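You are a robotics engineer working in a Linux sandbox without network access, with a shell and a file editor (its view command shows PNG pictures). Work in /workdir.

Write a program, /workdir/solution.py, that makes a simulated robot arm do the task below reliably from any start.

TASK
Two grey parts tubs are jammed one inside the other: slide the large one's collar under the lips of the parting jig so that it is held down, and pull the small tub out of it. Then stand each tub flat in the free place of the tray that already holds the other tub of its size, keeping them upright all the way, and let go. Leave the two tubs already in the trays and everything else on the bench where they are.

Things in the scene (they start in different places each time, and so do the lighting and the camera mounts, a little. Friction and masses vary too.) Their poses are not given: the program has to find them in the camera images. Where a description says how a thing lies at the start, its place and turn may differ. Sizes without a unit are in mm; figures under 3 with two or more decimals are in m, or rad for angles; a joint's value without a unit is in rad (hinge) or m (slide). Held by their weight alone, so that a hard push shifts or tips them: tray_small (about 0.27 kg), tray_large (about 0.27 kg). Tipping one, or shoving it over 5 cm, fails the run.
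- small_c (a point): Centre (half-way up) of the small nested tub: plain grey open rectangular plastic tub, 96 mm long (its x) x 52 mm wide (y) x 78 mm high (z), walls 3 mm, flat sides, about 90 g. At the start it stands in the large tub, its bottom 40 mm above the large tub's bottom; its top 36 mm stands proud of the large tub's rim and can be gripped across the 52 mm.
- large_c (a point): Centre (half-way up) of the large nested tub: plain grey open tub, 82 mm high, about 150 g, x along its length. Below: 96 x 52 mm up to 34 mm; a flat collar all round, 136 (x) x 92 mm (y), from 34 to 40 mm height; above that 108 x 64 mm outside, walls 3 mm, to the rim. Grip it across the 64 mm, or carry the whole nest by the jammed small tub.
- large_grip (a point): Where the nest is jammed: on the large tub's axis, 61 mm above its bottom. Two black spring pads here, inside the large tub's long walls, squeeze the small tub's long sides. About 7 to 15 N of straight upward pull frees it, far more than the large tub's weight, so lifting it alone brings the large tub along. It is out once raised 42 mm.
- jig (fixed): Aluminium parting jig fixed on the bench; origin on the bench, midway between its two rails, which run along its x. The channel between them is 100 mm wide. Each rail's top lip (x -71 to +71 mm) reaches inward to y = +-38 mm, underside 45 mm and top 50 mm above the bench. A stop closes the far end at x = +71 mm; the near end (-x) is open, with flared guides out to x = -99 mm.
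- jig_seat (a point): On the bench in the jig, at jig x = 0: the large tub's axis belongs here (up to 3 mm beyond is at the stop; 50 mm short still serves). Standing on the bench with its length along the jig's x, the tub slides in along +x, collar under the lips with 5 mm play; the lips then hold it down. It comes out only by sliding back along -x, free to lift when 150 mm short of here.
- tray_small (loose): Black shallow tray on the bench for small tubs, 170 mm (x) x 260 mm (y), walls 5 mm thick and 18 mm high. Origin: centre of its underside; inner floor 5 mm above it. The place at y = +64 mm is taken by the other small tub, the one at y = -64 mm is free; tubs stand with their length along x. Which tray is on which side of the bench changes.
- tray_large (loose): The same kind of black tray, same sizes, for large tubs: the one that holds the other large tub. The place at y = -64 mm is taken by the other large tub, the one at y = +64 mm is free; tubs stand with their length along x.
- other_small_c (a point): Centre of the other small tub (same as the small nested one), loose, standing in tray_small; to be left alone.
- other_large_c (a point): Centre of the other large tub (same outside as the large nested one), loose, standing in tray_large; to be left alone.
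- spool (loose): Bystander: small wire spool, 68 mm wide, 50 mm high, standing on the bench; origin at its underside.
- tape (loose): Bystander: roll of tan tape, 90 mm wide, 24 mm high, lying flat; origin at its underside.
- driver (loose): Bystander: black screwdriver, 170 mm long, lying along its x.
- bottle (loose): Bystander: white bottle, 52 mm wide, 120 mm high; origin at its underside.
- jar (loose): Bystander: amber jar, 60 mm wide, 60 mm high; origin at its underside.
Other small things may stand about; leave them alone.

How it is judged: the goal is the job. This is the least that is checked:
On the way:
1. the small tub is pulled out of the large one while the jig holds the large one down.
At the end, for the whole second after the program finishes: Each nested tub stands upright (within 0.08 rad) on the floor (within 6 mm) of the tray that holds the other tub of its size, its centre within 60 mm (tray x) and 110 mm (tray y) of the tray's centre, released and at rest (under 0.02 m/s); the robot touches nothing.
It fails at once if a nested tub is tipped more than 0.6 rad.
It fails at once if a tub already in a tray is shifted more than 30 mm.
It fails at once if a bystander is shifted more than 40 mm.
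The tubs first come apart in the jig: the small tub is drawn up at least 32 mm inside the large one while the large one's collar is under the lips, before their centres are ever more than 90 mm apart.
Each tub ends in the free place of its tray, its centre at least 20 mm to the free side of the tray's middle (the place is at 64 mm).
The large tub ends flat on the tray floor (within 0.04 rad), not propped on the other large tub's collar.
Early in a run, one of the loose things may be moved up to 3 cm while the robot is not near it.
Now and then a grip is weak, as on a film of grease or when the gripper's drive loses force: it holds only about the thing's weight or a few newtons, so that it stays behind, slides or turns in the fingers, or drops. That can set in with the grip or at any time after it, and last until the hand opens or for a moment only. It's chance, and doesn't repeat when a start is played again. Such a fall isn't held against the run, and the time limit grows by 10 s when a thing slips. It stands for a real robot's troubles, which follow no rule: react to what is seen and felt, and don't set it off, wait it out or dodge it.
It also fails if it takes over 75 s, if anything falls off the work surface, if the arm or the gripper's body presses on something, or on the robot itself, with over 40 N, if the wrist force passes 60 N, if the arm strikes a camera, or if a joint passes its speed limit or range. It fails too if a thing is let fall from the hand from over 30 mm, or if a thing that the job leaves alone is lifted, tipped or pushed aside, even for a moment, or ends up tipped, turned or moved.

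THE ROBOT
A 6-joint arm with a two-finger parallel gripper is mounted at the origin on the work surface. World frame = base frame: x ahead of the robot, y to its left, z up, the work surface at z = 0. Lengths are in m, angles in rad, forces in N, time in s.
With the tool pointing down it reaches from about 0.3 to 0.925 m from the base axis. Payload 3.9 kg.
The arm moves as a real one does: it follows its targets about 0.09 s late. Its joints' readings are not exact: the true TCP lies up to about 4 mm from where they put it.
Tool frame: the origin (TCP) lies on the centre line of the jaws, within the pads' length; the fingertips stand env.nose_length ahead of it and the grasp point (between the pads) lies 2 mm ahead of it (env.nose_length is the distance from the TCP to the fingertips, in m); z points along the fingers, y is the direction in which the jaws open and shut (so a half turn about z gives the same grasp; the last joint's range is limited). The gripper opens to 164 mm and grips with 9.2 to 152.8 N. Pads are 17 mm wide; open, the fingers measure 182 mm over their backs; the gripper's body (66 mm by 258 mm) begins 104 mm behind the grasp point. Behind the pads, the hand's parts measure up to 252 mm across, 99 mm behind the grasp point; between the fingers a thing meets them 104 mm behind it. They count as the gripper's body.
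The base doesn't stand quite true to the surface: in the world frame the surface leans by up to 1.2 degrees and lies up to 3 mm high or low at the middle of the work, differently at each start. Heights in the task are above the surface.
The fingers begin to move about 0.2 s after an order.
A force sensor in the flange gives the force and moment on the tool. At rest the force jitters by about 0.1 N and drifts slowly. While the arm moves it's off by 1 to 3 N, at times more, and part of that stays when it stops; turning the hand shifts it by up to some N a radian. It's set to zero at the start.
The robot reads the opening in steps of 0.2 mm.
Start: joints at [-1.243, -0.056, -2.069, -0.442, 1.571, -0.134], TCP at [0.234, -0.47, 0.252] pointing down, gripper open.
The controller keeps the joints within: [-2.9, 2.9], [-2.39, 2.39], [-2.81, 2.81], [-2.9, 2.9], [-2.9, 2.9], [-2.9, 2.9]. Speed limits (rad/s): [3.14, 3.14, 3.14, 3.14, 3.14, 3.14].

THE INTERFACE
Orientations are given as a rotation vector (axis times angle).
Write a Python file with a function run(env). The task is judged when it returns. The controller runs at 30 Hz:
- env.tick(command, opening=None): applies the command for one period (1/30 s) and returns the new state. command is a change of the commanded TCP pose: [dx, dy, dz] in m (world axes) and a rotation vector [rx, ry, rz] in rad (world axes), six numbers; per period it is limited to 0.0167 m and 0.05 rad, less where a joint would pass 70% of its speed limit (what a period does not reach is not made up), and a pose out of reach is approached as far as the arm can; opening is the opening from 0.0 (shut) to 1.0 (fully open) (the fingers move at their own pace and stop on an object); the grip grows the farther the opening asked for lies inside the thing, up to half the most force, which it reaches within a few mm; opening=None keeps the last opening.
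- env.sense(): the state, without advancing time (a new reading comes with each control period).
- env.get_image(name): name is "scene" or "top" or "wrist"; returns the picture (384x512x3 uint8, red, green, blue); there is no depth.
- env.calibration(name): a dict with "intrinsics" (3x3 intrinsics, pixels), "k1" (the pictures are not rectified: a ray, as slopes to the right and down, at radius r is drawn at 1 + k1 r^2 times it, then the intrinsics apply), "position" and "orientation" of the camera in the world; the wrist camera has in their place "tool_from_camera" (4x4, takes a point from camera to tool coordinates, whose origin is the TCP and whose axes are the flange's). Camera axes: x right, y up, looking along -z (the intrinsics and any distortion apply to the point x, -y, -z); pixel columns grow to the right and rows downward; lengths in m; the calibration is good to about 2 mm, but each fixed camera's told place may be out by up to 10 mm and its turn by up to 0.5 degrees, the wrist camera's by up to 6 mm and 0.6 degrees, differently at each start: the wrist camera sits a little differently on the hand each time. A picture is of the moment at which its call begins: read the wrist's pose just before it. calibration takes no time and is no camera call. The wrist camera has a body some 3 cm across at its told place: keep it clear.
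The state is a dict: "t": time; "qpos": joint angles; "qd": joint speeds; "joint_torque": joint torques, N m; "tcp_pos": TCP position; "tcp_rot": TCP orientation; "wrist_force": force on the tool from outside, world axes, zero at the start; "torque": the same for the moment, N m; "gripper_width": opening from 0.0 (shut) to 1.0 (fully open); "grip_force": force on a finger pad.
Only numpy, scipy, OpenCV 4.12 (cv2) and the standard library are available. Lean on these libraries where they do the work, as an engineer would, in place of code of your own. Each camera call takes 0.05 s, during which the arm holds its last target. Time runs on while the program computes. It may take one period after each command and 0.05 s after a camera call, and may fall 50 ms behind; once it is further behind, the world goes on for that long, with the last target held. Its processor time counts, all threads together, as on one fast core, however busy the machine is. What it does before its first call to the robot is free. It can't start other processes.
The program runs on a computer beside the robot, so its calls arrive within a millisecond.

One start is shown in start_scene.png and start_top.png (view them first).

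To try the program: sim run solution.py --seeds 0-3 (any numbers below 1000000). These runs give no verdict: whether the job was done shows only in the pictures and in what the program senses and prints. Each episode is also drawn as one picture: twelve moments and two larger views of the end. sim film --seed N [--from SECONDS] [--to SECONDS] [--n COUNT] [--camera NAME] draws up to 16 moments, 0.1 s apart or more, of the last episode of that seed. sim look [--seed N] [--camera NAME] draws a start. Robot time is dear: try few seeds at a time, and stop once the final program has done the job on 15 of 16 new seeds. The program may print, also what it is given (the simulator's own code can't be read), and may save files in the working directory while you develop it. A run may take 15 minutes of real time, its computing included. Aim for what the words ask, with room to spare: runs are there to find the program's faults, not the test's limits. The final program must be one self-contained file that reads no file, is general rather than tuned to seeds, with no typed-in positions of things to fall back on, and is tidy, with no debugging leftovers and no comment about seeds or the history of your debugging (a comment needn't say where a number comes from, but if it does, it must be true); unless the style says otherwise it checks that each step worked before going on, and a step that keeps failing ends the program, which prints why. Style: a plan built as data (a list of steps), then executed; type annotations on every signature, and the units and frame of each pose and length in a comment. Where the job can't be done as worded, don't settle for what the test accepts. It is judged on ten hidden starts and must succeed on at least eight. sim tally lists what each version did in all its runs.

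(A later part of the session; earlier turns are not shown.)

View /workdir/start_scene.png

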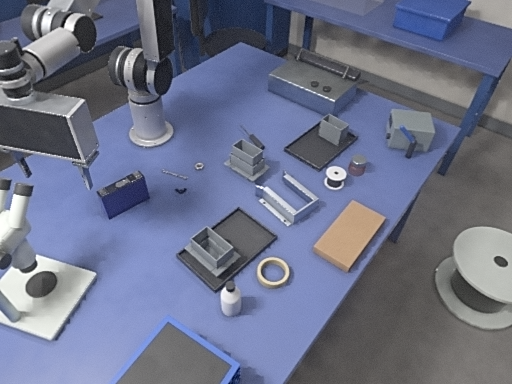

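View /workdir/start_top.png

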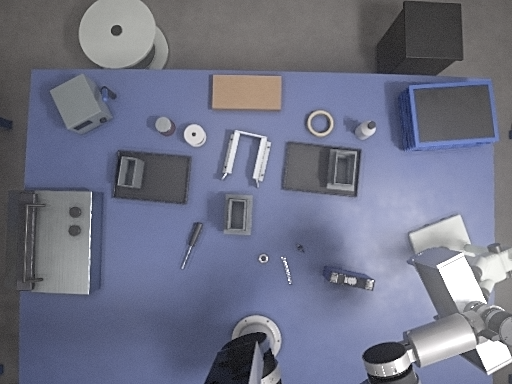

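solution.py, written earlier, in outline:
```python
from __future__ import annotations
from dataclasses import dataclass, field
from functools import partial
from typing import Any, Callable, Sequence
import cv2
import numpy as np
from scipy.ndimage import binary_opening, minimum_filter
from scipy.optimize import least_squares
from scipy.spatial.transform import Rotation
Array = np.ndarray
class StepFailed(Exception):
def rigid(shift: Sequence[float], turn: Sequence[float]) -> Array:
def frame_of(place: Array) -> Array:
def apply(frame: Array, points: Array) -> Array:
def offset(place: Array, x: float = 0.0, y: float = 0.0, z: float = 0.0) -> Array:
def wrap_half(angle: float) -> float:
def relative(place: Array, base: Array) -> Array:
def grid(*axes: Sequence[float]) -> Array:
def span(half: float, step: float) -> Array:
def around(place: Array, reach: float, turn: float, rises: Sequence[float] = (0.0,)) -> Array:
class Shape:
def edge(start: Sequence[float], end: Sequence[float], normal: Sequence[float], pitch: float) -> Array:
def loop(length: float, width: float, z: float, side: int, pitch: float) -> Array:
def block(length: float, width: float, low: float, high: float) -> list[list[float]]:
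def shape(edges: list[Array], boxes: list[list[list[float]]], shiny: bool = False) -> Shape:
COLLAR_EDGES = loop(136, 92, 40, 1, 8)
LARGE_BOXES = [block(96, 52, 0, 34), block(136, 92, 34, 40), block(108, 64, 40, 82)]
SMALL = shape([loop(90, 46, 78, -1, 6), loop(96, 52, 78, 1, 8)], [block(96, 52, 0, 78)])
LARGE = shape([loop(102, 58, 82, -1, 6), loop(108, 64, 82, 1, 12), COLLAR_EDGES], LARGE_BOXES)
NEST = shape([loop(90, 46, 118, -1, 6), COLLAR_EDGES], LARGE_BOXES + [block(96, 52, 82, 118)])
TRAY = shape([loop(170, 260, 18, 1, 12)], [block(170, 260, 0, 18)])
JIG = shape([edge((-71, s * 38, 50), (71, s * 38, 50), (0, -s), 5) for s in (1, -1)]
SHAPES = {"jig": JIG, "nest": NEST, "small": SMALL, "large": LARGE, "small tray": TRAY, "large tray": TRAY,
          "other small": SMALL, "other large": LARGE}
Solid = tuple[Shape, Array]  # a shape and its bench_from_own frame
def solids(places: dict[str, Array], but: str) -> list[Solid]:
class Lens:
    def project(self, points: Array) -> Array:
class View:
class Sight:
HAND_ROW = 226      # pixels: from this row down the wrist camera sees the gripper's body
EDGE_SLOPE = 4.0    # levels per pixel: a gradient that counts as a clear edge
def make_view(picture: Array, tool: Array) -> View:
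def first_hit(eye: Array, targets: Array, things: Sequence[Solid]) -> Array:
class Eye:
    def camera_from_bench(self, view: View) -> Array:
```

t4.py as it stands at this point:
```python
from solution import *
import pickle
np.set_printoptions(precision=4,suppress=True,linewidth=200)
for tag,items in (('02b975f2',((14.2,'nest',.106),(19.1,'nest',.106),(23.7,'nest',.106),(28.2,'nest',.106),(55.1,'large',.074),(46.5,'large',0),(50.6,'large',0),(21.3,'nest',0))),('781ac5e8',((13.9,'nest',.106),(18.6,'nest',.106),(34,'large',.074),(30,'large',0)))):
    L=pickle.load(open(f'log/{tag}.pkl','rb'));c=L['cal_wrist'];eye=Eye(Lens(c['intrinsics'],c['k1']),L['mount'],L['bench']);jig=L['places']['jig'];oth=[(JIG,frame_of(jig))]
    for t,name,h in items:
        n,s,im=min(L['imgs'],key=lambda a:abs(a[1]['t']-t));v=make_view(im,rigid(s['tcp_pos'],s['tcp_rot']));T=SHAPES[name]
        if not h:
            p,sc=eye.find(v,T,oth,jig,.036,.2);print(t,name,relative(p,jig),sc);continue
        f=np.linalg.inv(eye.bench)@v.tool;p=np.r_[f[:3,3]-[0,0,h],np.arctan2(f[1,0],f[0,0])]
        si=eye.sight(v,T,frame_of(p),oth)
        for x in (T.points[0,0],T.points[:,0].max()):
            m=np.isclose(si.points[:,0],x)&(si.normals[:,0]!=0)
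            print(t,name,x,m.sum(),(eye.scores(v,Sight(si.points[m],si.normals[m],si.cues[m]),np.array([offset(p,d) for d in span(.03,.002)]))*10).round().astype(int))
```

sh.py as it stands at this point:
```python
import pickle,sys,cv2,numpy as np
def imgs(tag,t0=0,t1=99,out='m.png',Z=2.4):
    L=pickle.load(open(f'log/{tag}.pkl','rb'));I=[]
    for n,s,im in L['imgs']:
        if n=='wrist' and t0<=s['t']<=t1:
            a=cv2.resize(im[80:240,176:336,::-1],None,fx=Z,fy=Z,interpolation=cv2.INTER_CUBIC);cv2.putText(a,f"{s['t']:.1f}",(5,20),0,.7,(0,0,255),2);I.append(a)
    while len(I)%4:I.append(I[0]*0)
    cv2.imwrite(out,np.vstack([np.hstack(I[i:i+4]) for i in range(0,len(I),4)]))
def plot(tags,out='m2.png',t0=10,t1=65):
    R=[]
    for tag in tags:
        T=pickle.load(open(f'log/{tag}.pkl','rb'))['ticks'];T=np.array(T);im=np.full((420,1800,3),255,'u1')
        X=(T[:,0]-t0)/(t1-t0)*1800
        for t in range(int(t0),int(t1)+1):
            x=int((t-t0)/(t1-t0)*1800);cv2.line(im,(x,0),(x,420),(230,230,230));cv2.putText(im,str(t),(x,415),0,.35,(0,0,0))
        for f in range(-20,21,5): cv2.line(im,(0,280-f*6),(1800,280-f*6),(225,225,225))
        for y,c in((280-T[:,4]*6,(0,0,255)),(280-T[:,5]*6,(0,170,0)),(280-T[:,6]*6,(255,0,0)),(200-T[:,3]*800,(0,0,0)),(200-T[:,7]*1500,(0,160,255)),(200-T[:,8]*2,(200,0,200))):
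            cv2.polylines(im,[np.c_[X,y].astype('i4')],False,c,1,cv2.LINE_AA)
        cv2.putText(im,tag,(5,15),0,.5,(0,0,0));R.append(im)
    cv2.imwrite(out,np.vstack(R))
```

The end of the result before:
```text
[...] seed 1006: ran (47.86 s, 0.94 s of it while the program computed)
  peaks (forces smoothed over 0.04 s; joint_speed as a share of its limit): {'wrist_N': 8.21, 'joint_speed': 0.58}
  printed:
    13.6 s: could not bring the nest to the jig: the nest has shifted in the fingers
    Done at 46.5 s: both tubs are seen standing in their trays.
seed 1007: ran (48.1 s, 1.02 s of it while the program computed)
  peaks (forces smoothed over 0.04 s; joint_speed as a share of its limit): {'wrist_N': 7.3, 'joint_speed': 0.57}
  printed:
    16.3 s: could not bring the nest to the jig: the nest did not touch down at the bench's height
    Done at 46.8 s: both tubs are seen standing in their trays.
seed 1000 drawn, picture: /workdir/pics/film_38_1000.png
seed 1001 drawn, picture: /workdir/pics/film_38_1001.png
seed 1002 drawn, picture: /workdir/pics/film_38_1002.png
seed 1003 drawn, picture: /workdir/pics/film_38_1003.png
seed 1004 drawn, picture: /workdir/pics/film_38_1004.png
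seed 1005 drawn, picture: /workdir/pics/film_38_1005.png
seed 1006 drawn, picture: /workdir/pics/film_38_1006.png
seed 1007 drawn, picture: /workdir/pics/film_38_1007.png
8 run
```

```bash
cd /workdir; cat > ends.py <<'E'
import cv2,numpy as np,sys,glob,subprocess
O=[]
for s in sys.argv[1:]:
    f=max(glob.glob(f'pics/film_*_{s}.png'),key=lambda p:int(p.split('_')[1]));im=cv2.imread(f)
    st=cv2.resize(cv2.imread(subprocess.check_output(['sim','look','--seed',s,'--camera','top'],text=True).split()[1]),(600,450))
    a=np.hstack([st[90:350,100:490],im[675+90:675+350,700:1090]]);cv2.putText(a,s,(5,20),0,.7,(0,0,255),2);O.append(a)
if len(O)%2:O.append(O[0]*0)
cv2.imwrite('m.png',np.vstack([np.hstack(O[i:i+2]) for i in range(0,len(O),2)]))
E
python3 ends.py $(seq 1000 1007); for s in 1005 1006 1007; do sim film --seed $s --from 12 --to 15.5 --n 8 --camera wrist; done; python3 -c "
import cv2,glob,numpy as np
cv2.imwrite('m2.png',np.vstack([cv2.imread(sorted(glob.glob(f'pics/part_*_{s}.png'))[-1]) for s in (1005,1006,1007)]))"
```

View /workdir/m.png

View /workdir/m2.png

```text
picture: /workdir/pics/part_1_1005.png
picture: /workdir/pics/part_2_1006.png
picture: /workdir/pics/part_3_1007.png
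```

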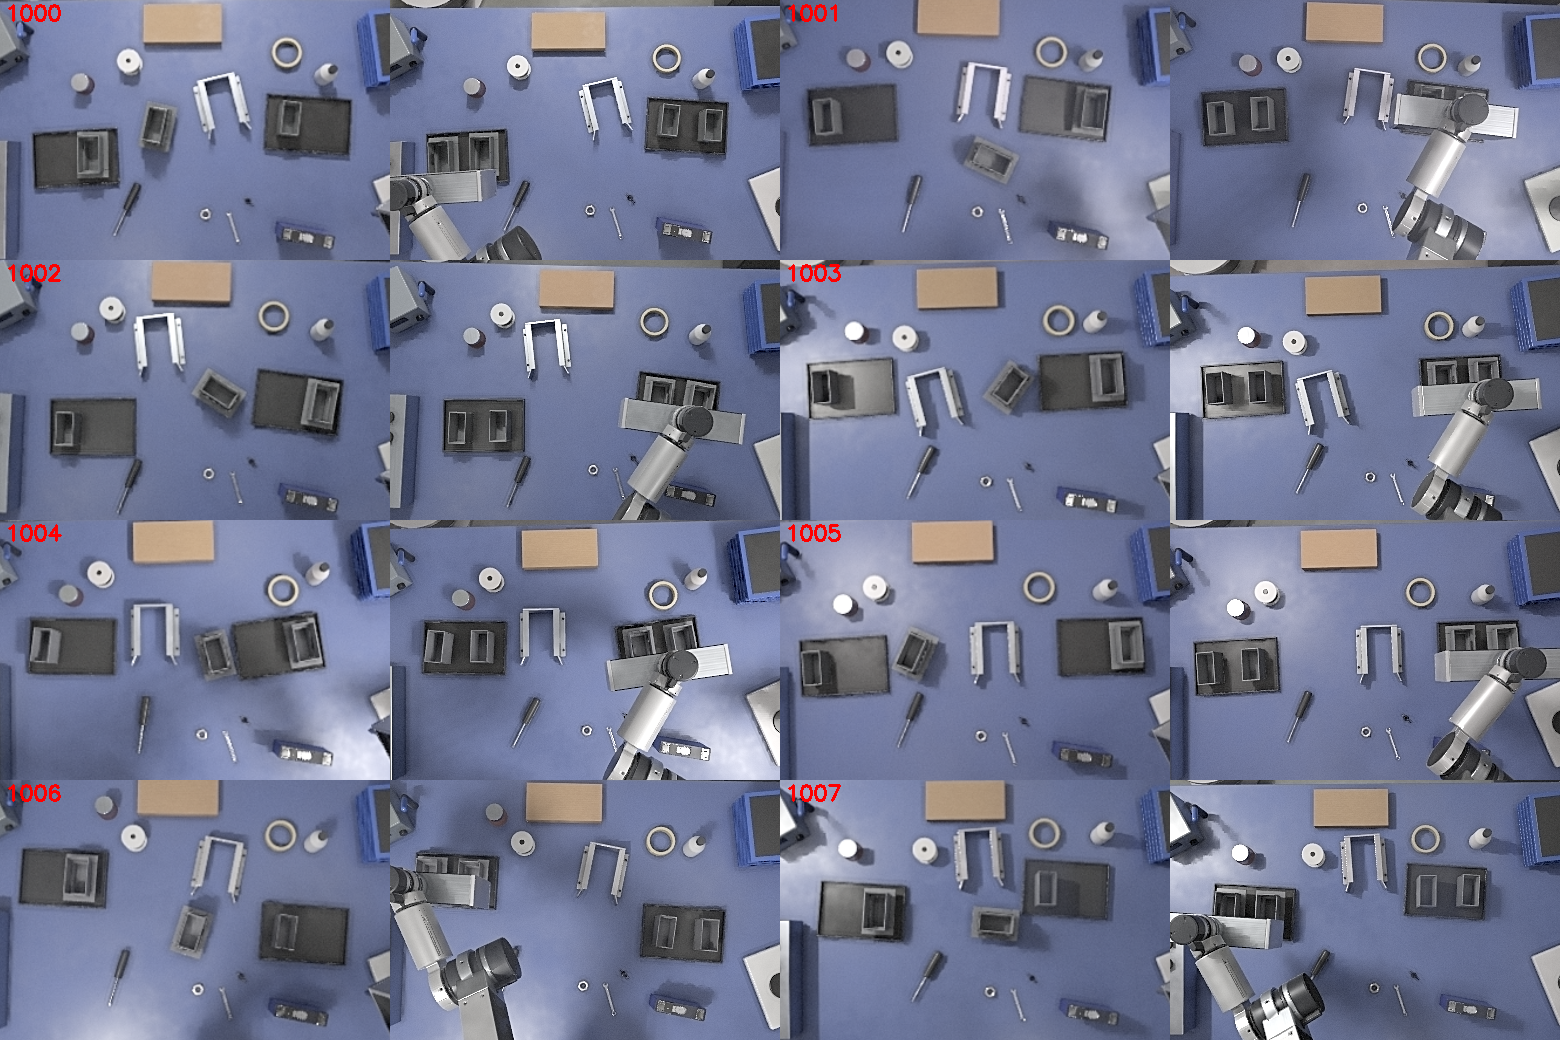

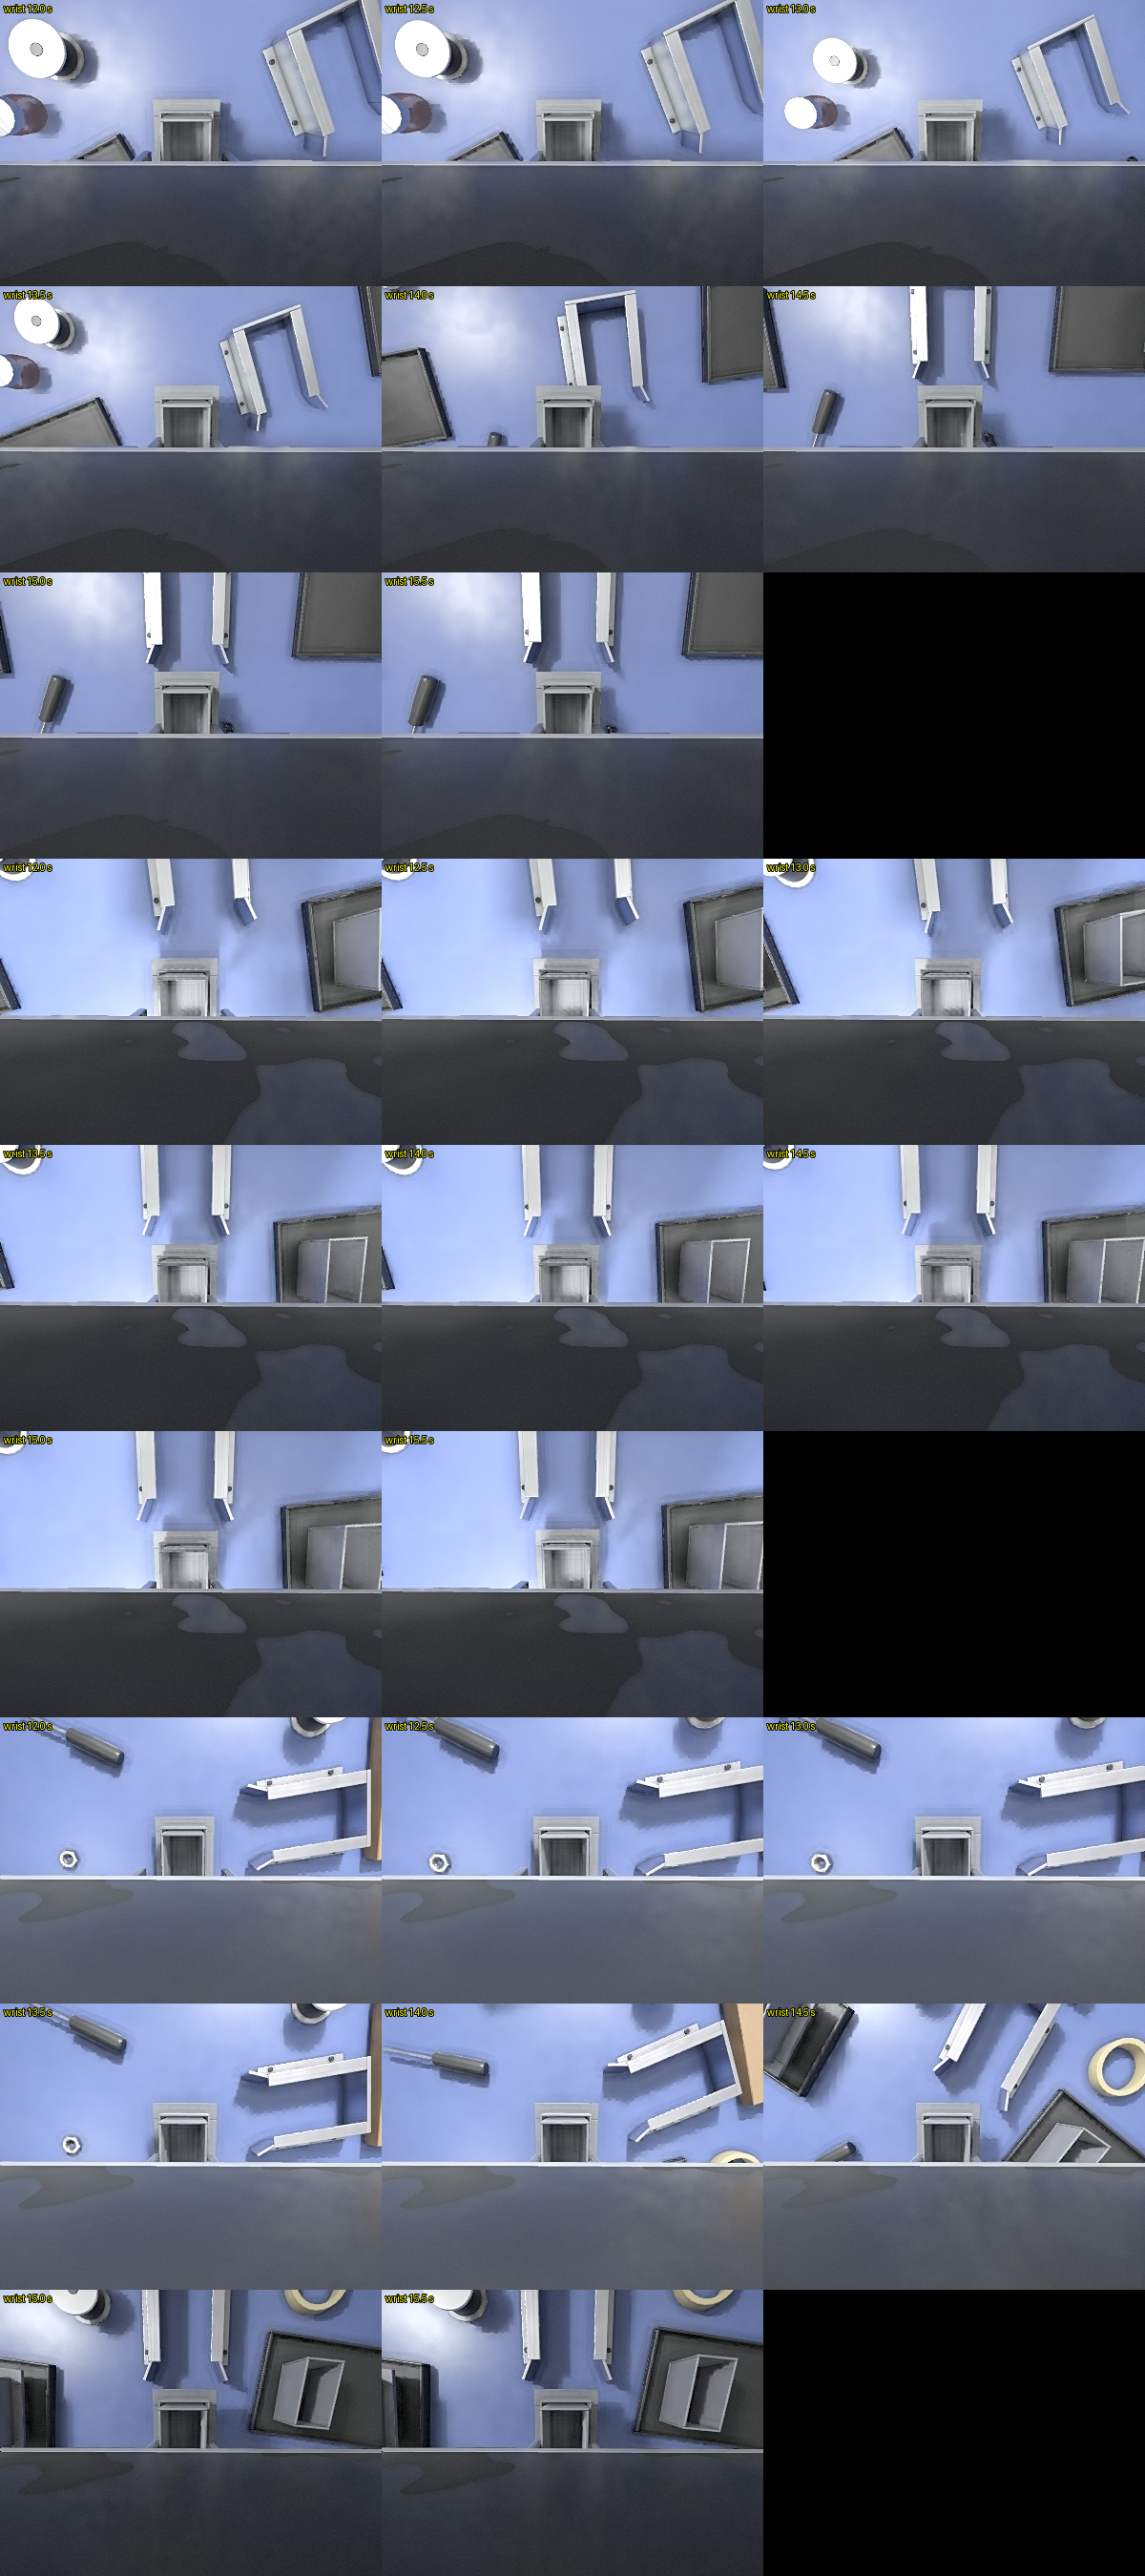

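```bash
cd /workdir; sim film --seed 1004 --from 0 --to 18 --n 12 --camera top; rm log/*.txt; for s in 1005 1007; do sim run dbg.py --seeds $s | grep -v drawn; done; grep -E "touch|route|cal" log/*.txt; python3 -c "
from sh import *
import glob
plot([f[4:-4] for f in glob.glob('log/*.txt')],t0=12,t1=19)"
```

View /workdir/pics/part_4_1004.png

View /workdir/m2.png

```text
picture: /workdir/pics/part_4_1004.png
seed 1005: ran (43.38 s, 1.01 s of it while the program computed)
  peaks (forces smoothed over 0.04 s; joint_speed as a share of its limit): {'wrist_N': 5.79, 'joint_speed': 0.55}
  printed:
    Done at 42.0 s: both tubs are seen standing in their trays.
    log b27f70ad
1 run
seed 1007: ran (44.68 s, 1.02 s of it while the program computed)
  peaks (forces smoothed over 0.04 s; joint_speed as a share of its limit): {'wrist_N': 6.72, 'joint_speed': 0.57}
  printed:
    Done at 43.3 s: both tubs are seen standing in their trays.
    log 768b75c4
1 run
log/768b75c4.txt: 10.44   cal 0.12500000000000325 [ 0.0632  0.008  -0.2196] [ 0.0105 -0.0065  0.9999 -0.0055]
log/768b75c4.txt: 13.17   route [ 0.4854 -0.0339  0.      1.4674] [0.5106 0.0012 0.0647]@0.046
log/768b75c4.txt: 16.85   touch err mm 0.8
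log/768b75c4.txt: 21.80   route [0.6853 0.0125 0.115  0.0647] [ 0.5843 -0.3137 -0.078 ]@0.111
log/768b75c4.txt: 25.68   touch err mm 1.6
log/768b75c4.txt: 35.50   route [0.5106 0.0012 0.002  0.0647] [0.5029 0.1209 0.0647]@0.053 [ 0.531   0.4329 -0.0782]@0.115
log/768b75c4.txt: 41.33   touch err mm 0.4
log/b27f70ad.txt:  9.59   cal 0.1250000000000072 [ 0.0654  0.0054 -0.2172] [-0.0083  0.0103  0.9999  0.0057]
log/b27f70ad.txt: 12.28   route [ 0.5278  0.1664 -0.     -0.446 ] [ 0.3553 -0.0671  0.0061]@0.078
log/b27f70ad.txt: 16.67   touch err mm -1.3
log/b27f70ad.txt: 21.65   route [ 0.5303 -0.066   0.115   0.0061] [0.5296 0.054  0.0061]@0.110 [0.4991 0.3199 0.0295]@0.046
log/b27f70ad.txt: 26.13   touch err mm 1.0
log/b27f70ad.txt: 35.69   route [ 0.3553 -0.0671  0.002   0.0061] [ 0.356  -0.1871  0.0061]@0.053 [ 0.5365 -0.3189 -0.0061]@0.046
log/b27f70ad.txt: 40.26   touch err mm 0.6
```

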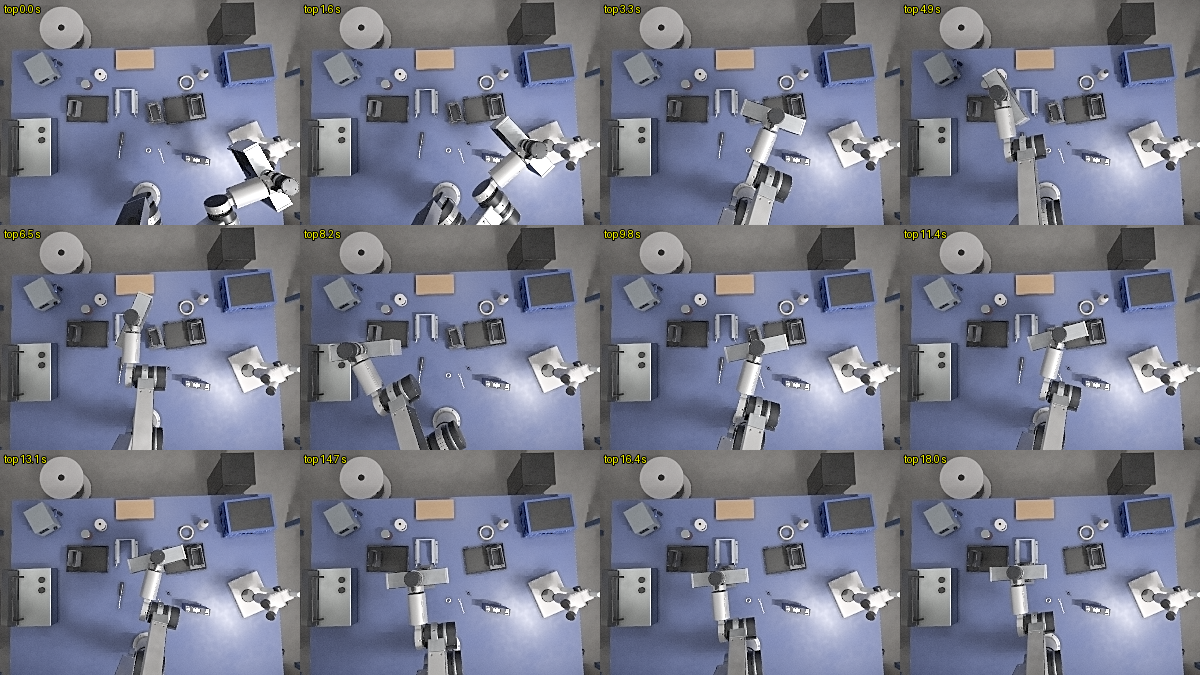

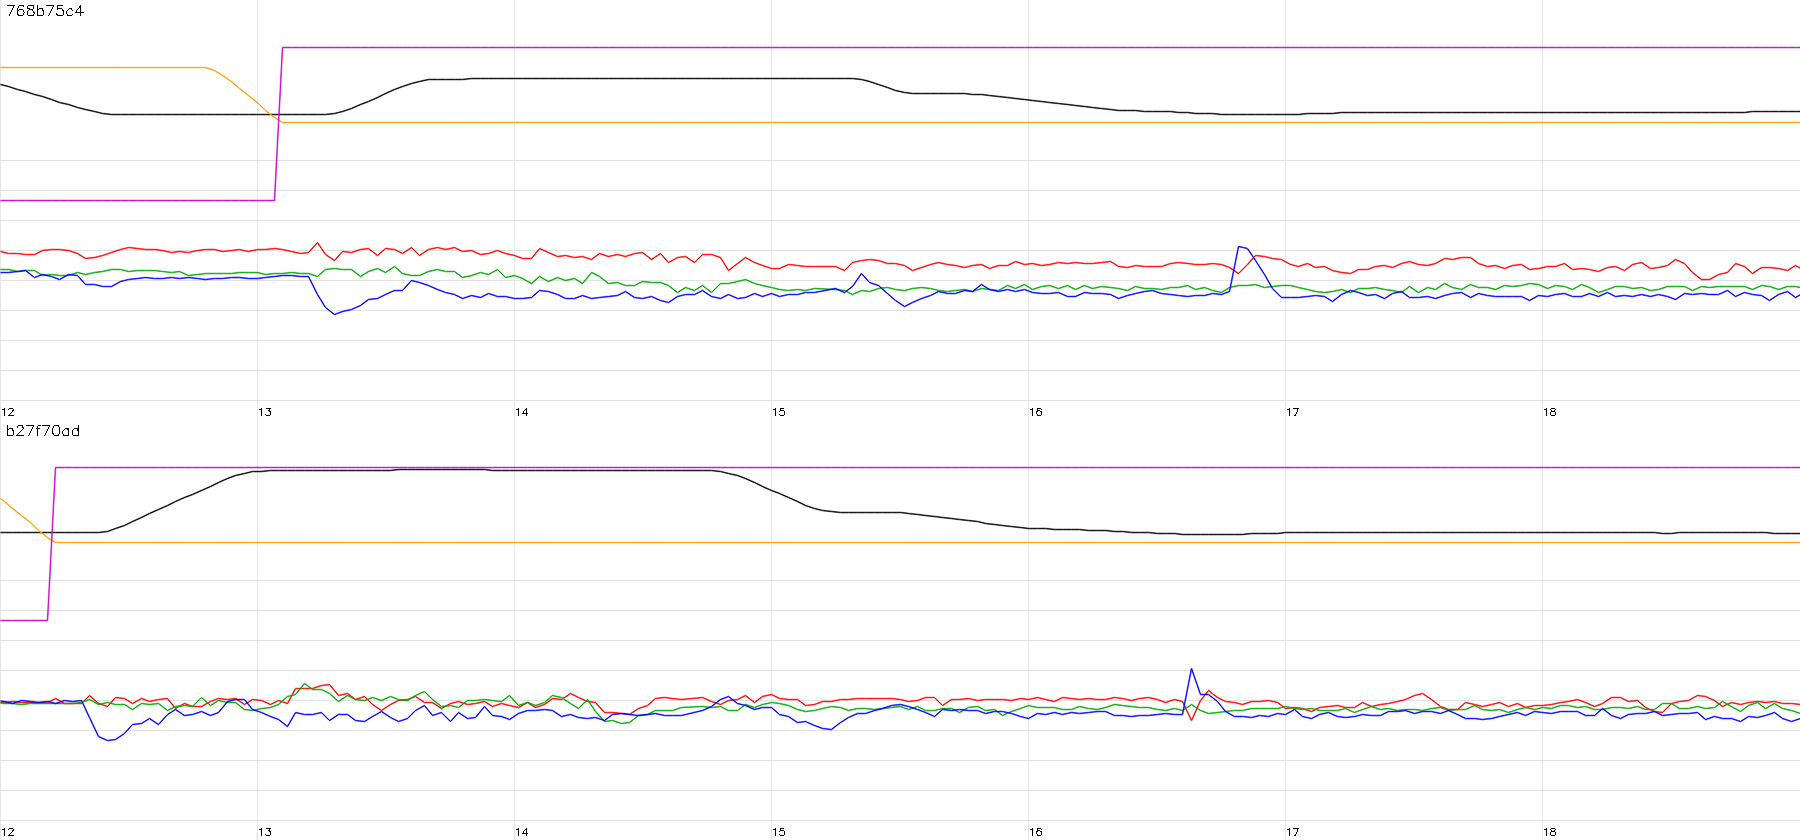

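```bash
cd /workdir; rm log/*.txt; sim run dbg.py --seeds 1004 | grep -v drawn; grep -E "lane|touch|route|slide" log/*.txt; sim film --seed 1004 --from 13 --to 41 --n 15 --camera scene; cat > t11.py <<'E'
from solution import *
import pickle,glob,sys
tag=glob.glob('log/*.txt')[0][4:-4] if len(sys.argv)<2 else sys.argv[1]
L=pickle.load(open(f'log/{tag}.pkl','rb'));c=L['cal_wrist'];eye=Eye(Lens(c['intrinsics'],c['k1']),L['mount'],L['bench']);jig=L['places']['jig'];O=[]
cl=apply(np.linalg.inv(frame_of(jig)),L['clutter'])
for n,s,im in L['imgs'][1:]:
    v=make_view(im,rigid(s['tcp_pos'],s['tcp_rot']))
    xs=np.arange(-.05,-.36,-.001);ys=np.arange(.12,-.12,-.001)
    uv=eye.lens.project(apply(eye.camera_from_bench(v)@frame_of(jig),grid(xs,ys,[.012]))).reshape(len(xs),len(ys),2).astype('f4')
    o=cv2.remap(im[:228,:,::-1].copy(),uv,None,cv2.INTER_CUBIC)
    px=lambda x,y:(int((.12-y)/.001),int((-.05-x)/.001))
    for p in cl: cv2.circle(o,px(*p[:2]),0,(0,0,255))
    cv2.rectangle(o,px(-.132,.026),px(-.228,-.026),(0,255,0));cv2.putText(o,f"{s['t']:.1f}",(5,15),0,.5,(0,0,255))
    O.append(o)
while len(O)%7:O.append(O[0]*0)
cv2.imwrite('m.png',np.vstack([np.hstack(O[i:i+7]) for i in range(0,len(O),7)]))
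E
python3 t11.py
```

View /workdir/m.png

View /workdir/pics/part_5_1004.png

```text
seed 1004: ran (42.37 s, 0.97 s of it while the program computed)
  peaks (forces smoothed over 0.04 s; joint_speed as a share of its limit): {'wrist_N': 5.89, 'joint_speed': 0.55}
  printed:
    Done at 41.0 s: both tubs are seen standing in their trays.
    log 6fb49810
1 run
 10.16   lane [-0.1548 -0.0091 -0.      0.075 ] [0.1548 0.0091 0.     0.1   ]
 12.78   route [ 0.5145 -0.0633 -0.      0.2396] [0.4339 0.1063 0.069 ]@0.078
 16.60   touch err mm 0.6
 16.60 slide the nest in
 21.52   route [ 0.5838  0.1145  0.115  -0.006 ] [ 0.5845  0.2345 -0.006 ]@0.110 [ 0.55    0.2974 -0.0372]@0.046
 25.20   touch err mm 1.1
 28.95   lane [-0.1548 -0.0091 -0.      0.075 ] [0.1548 0.0091 0.     0.1   ]
 32.45 slide the large tub out
 34.85   route [0.4339 0.1063 0.002  0.069 ] [ 0.5301 -0.191   0.1189]@0.078
 39.25   touch err mm 0.6
picture: /workdir/pics/part_5_1004.png
```

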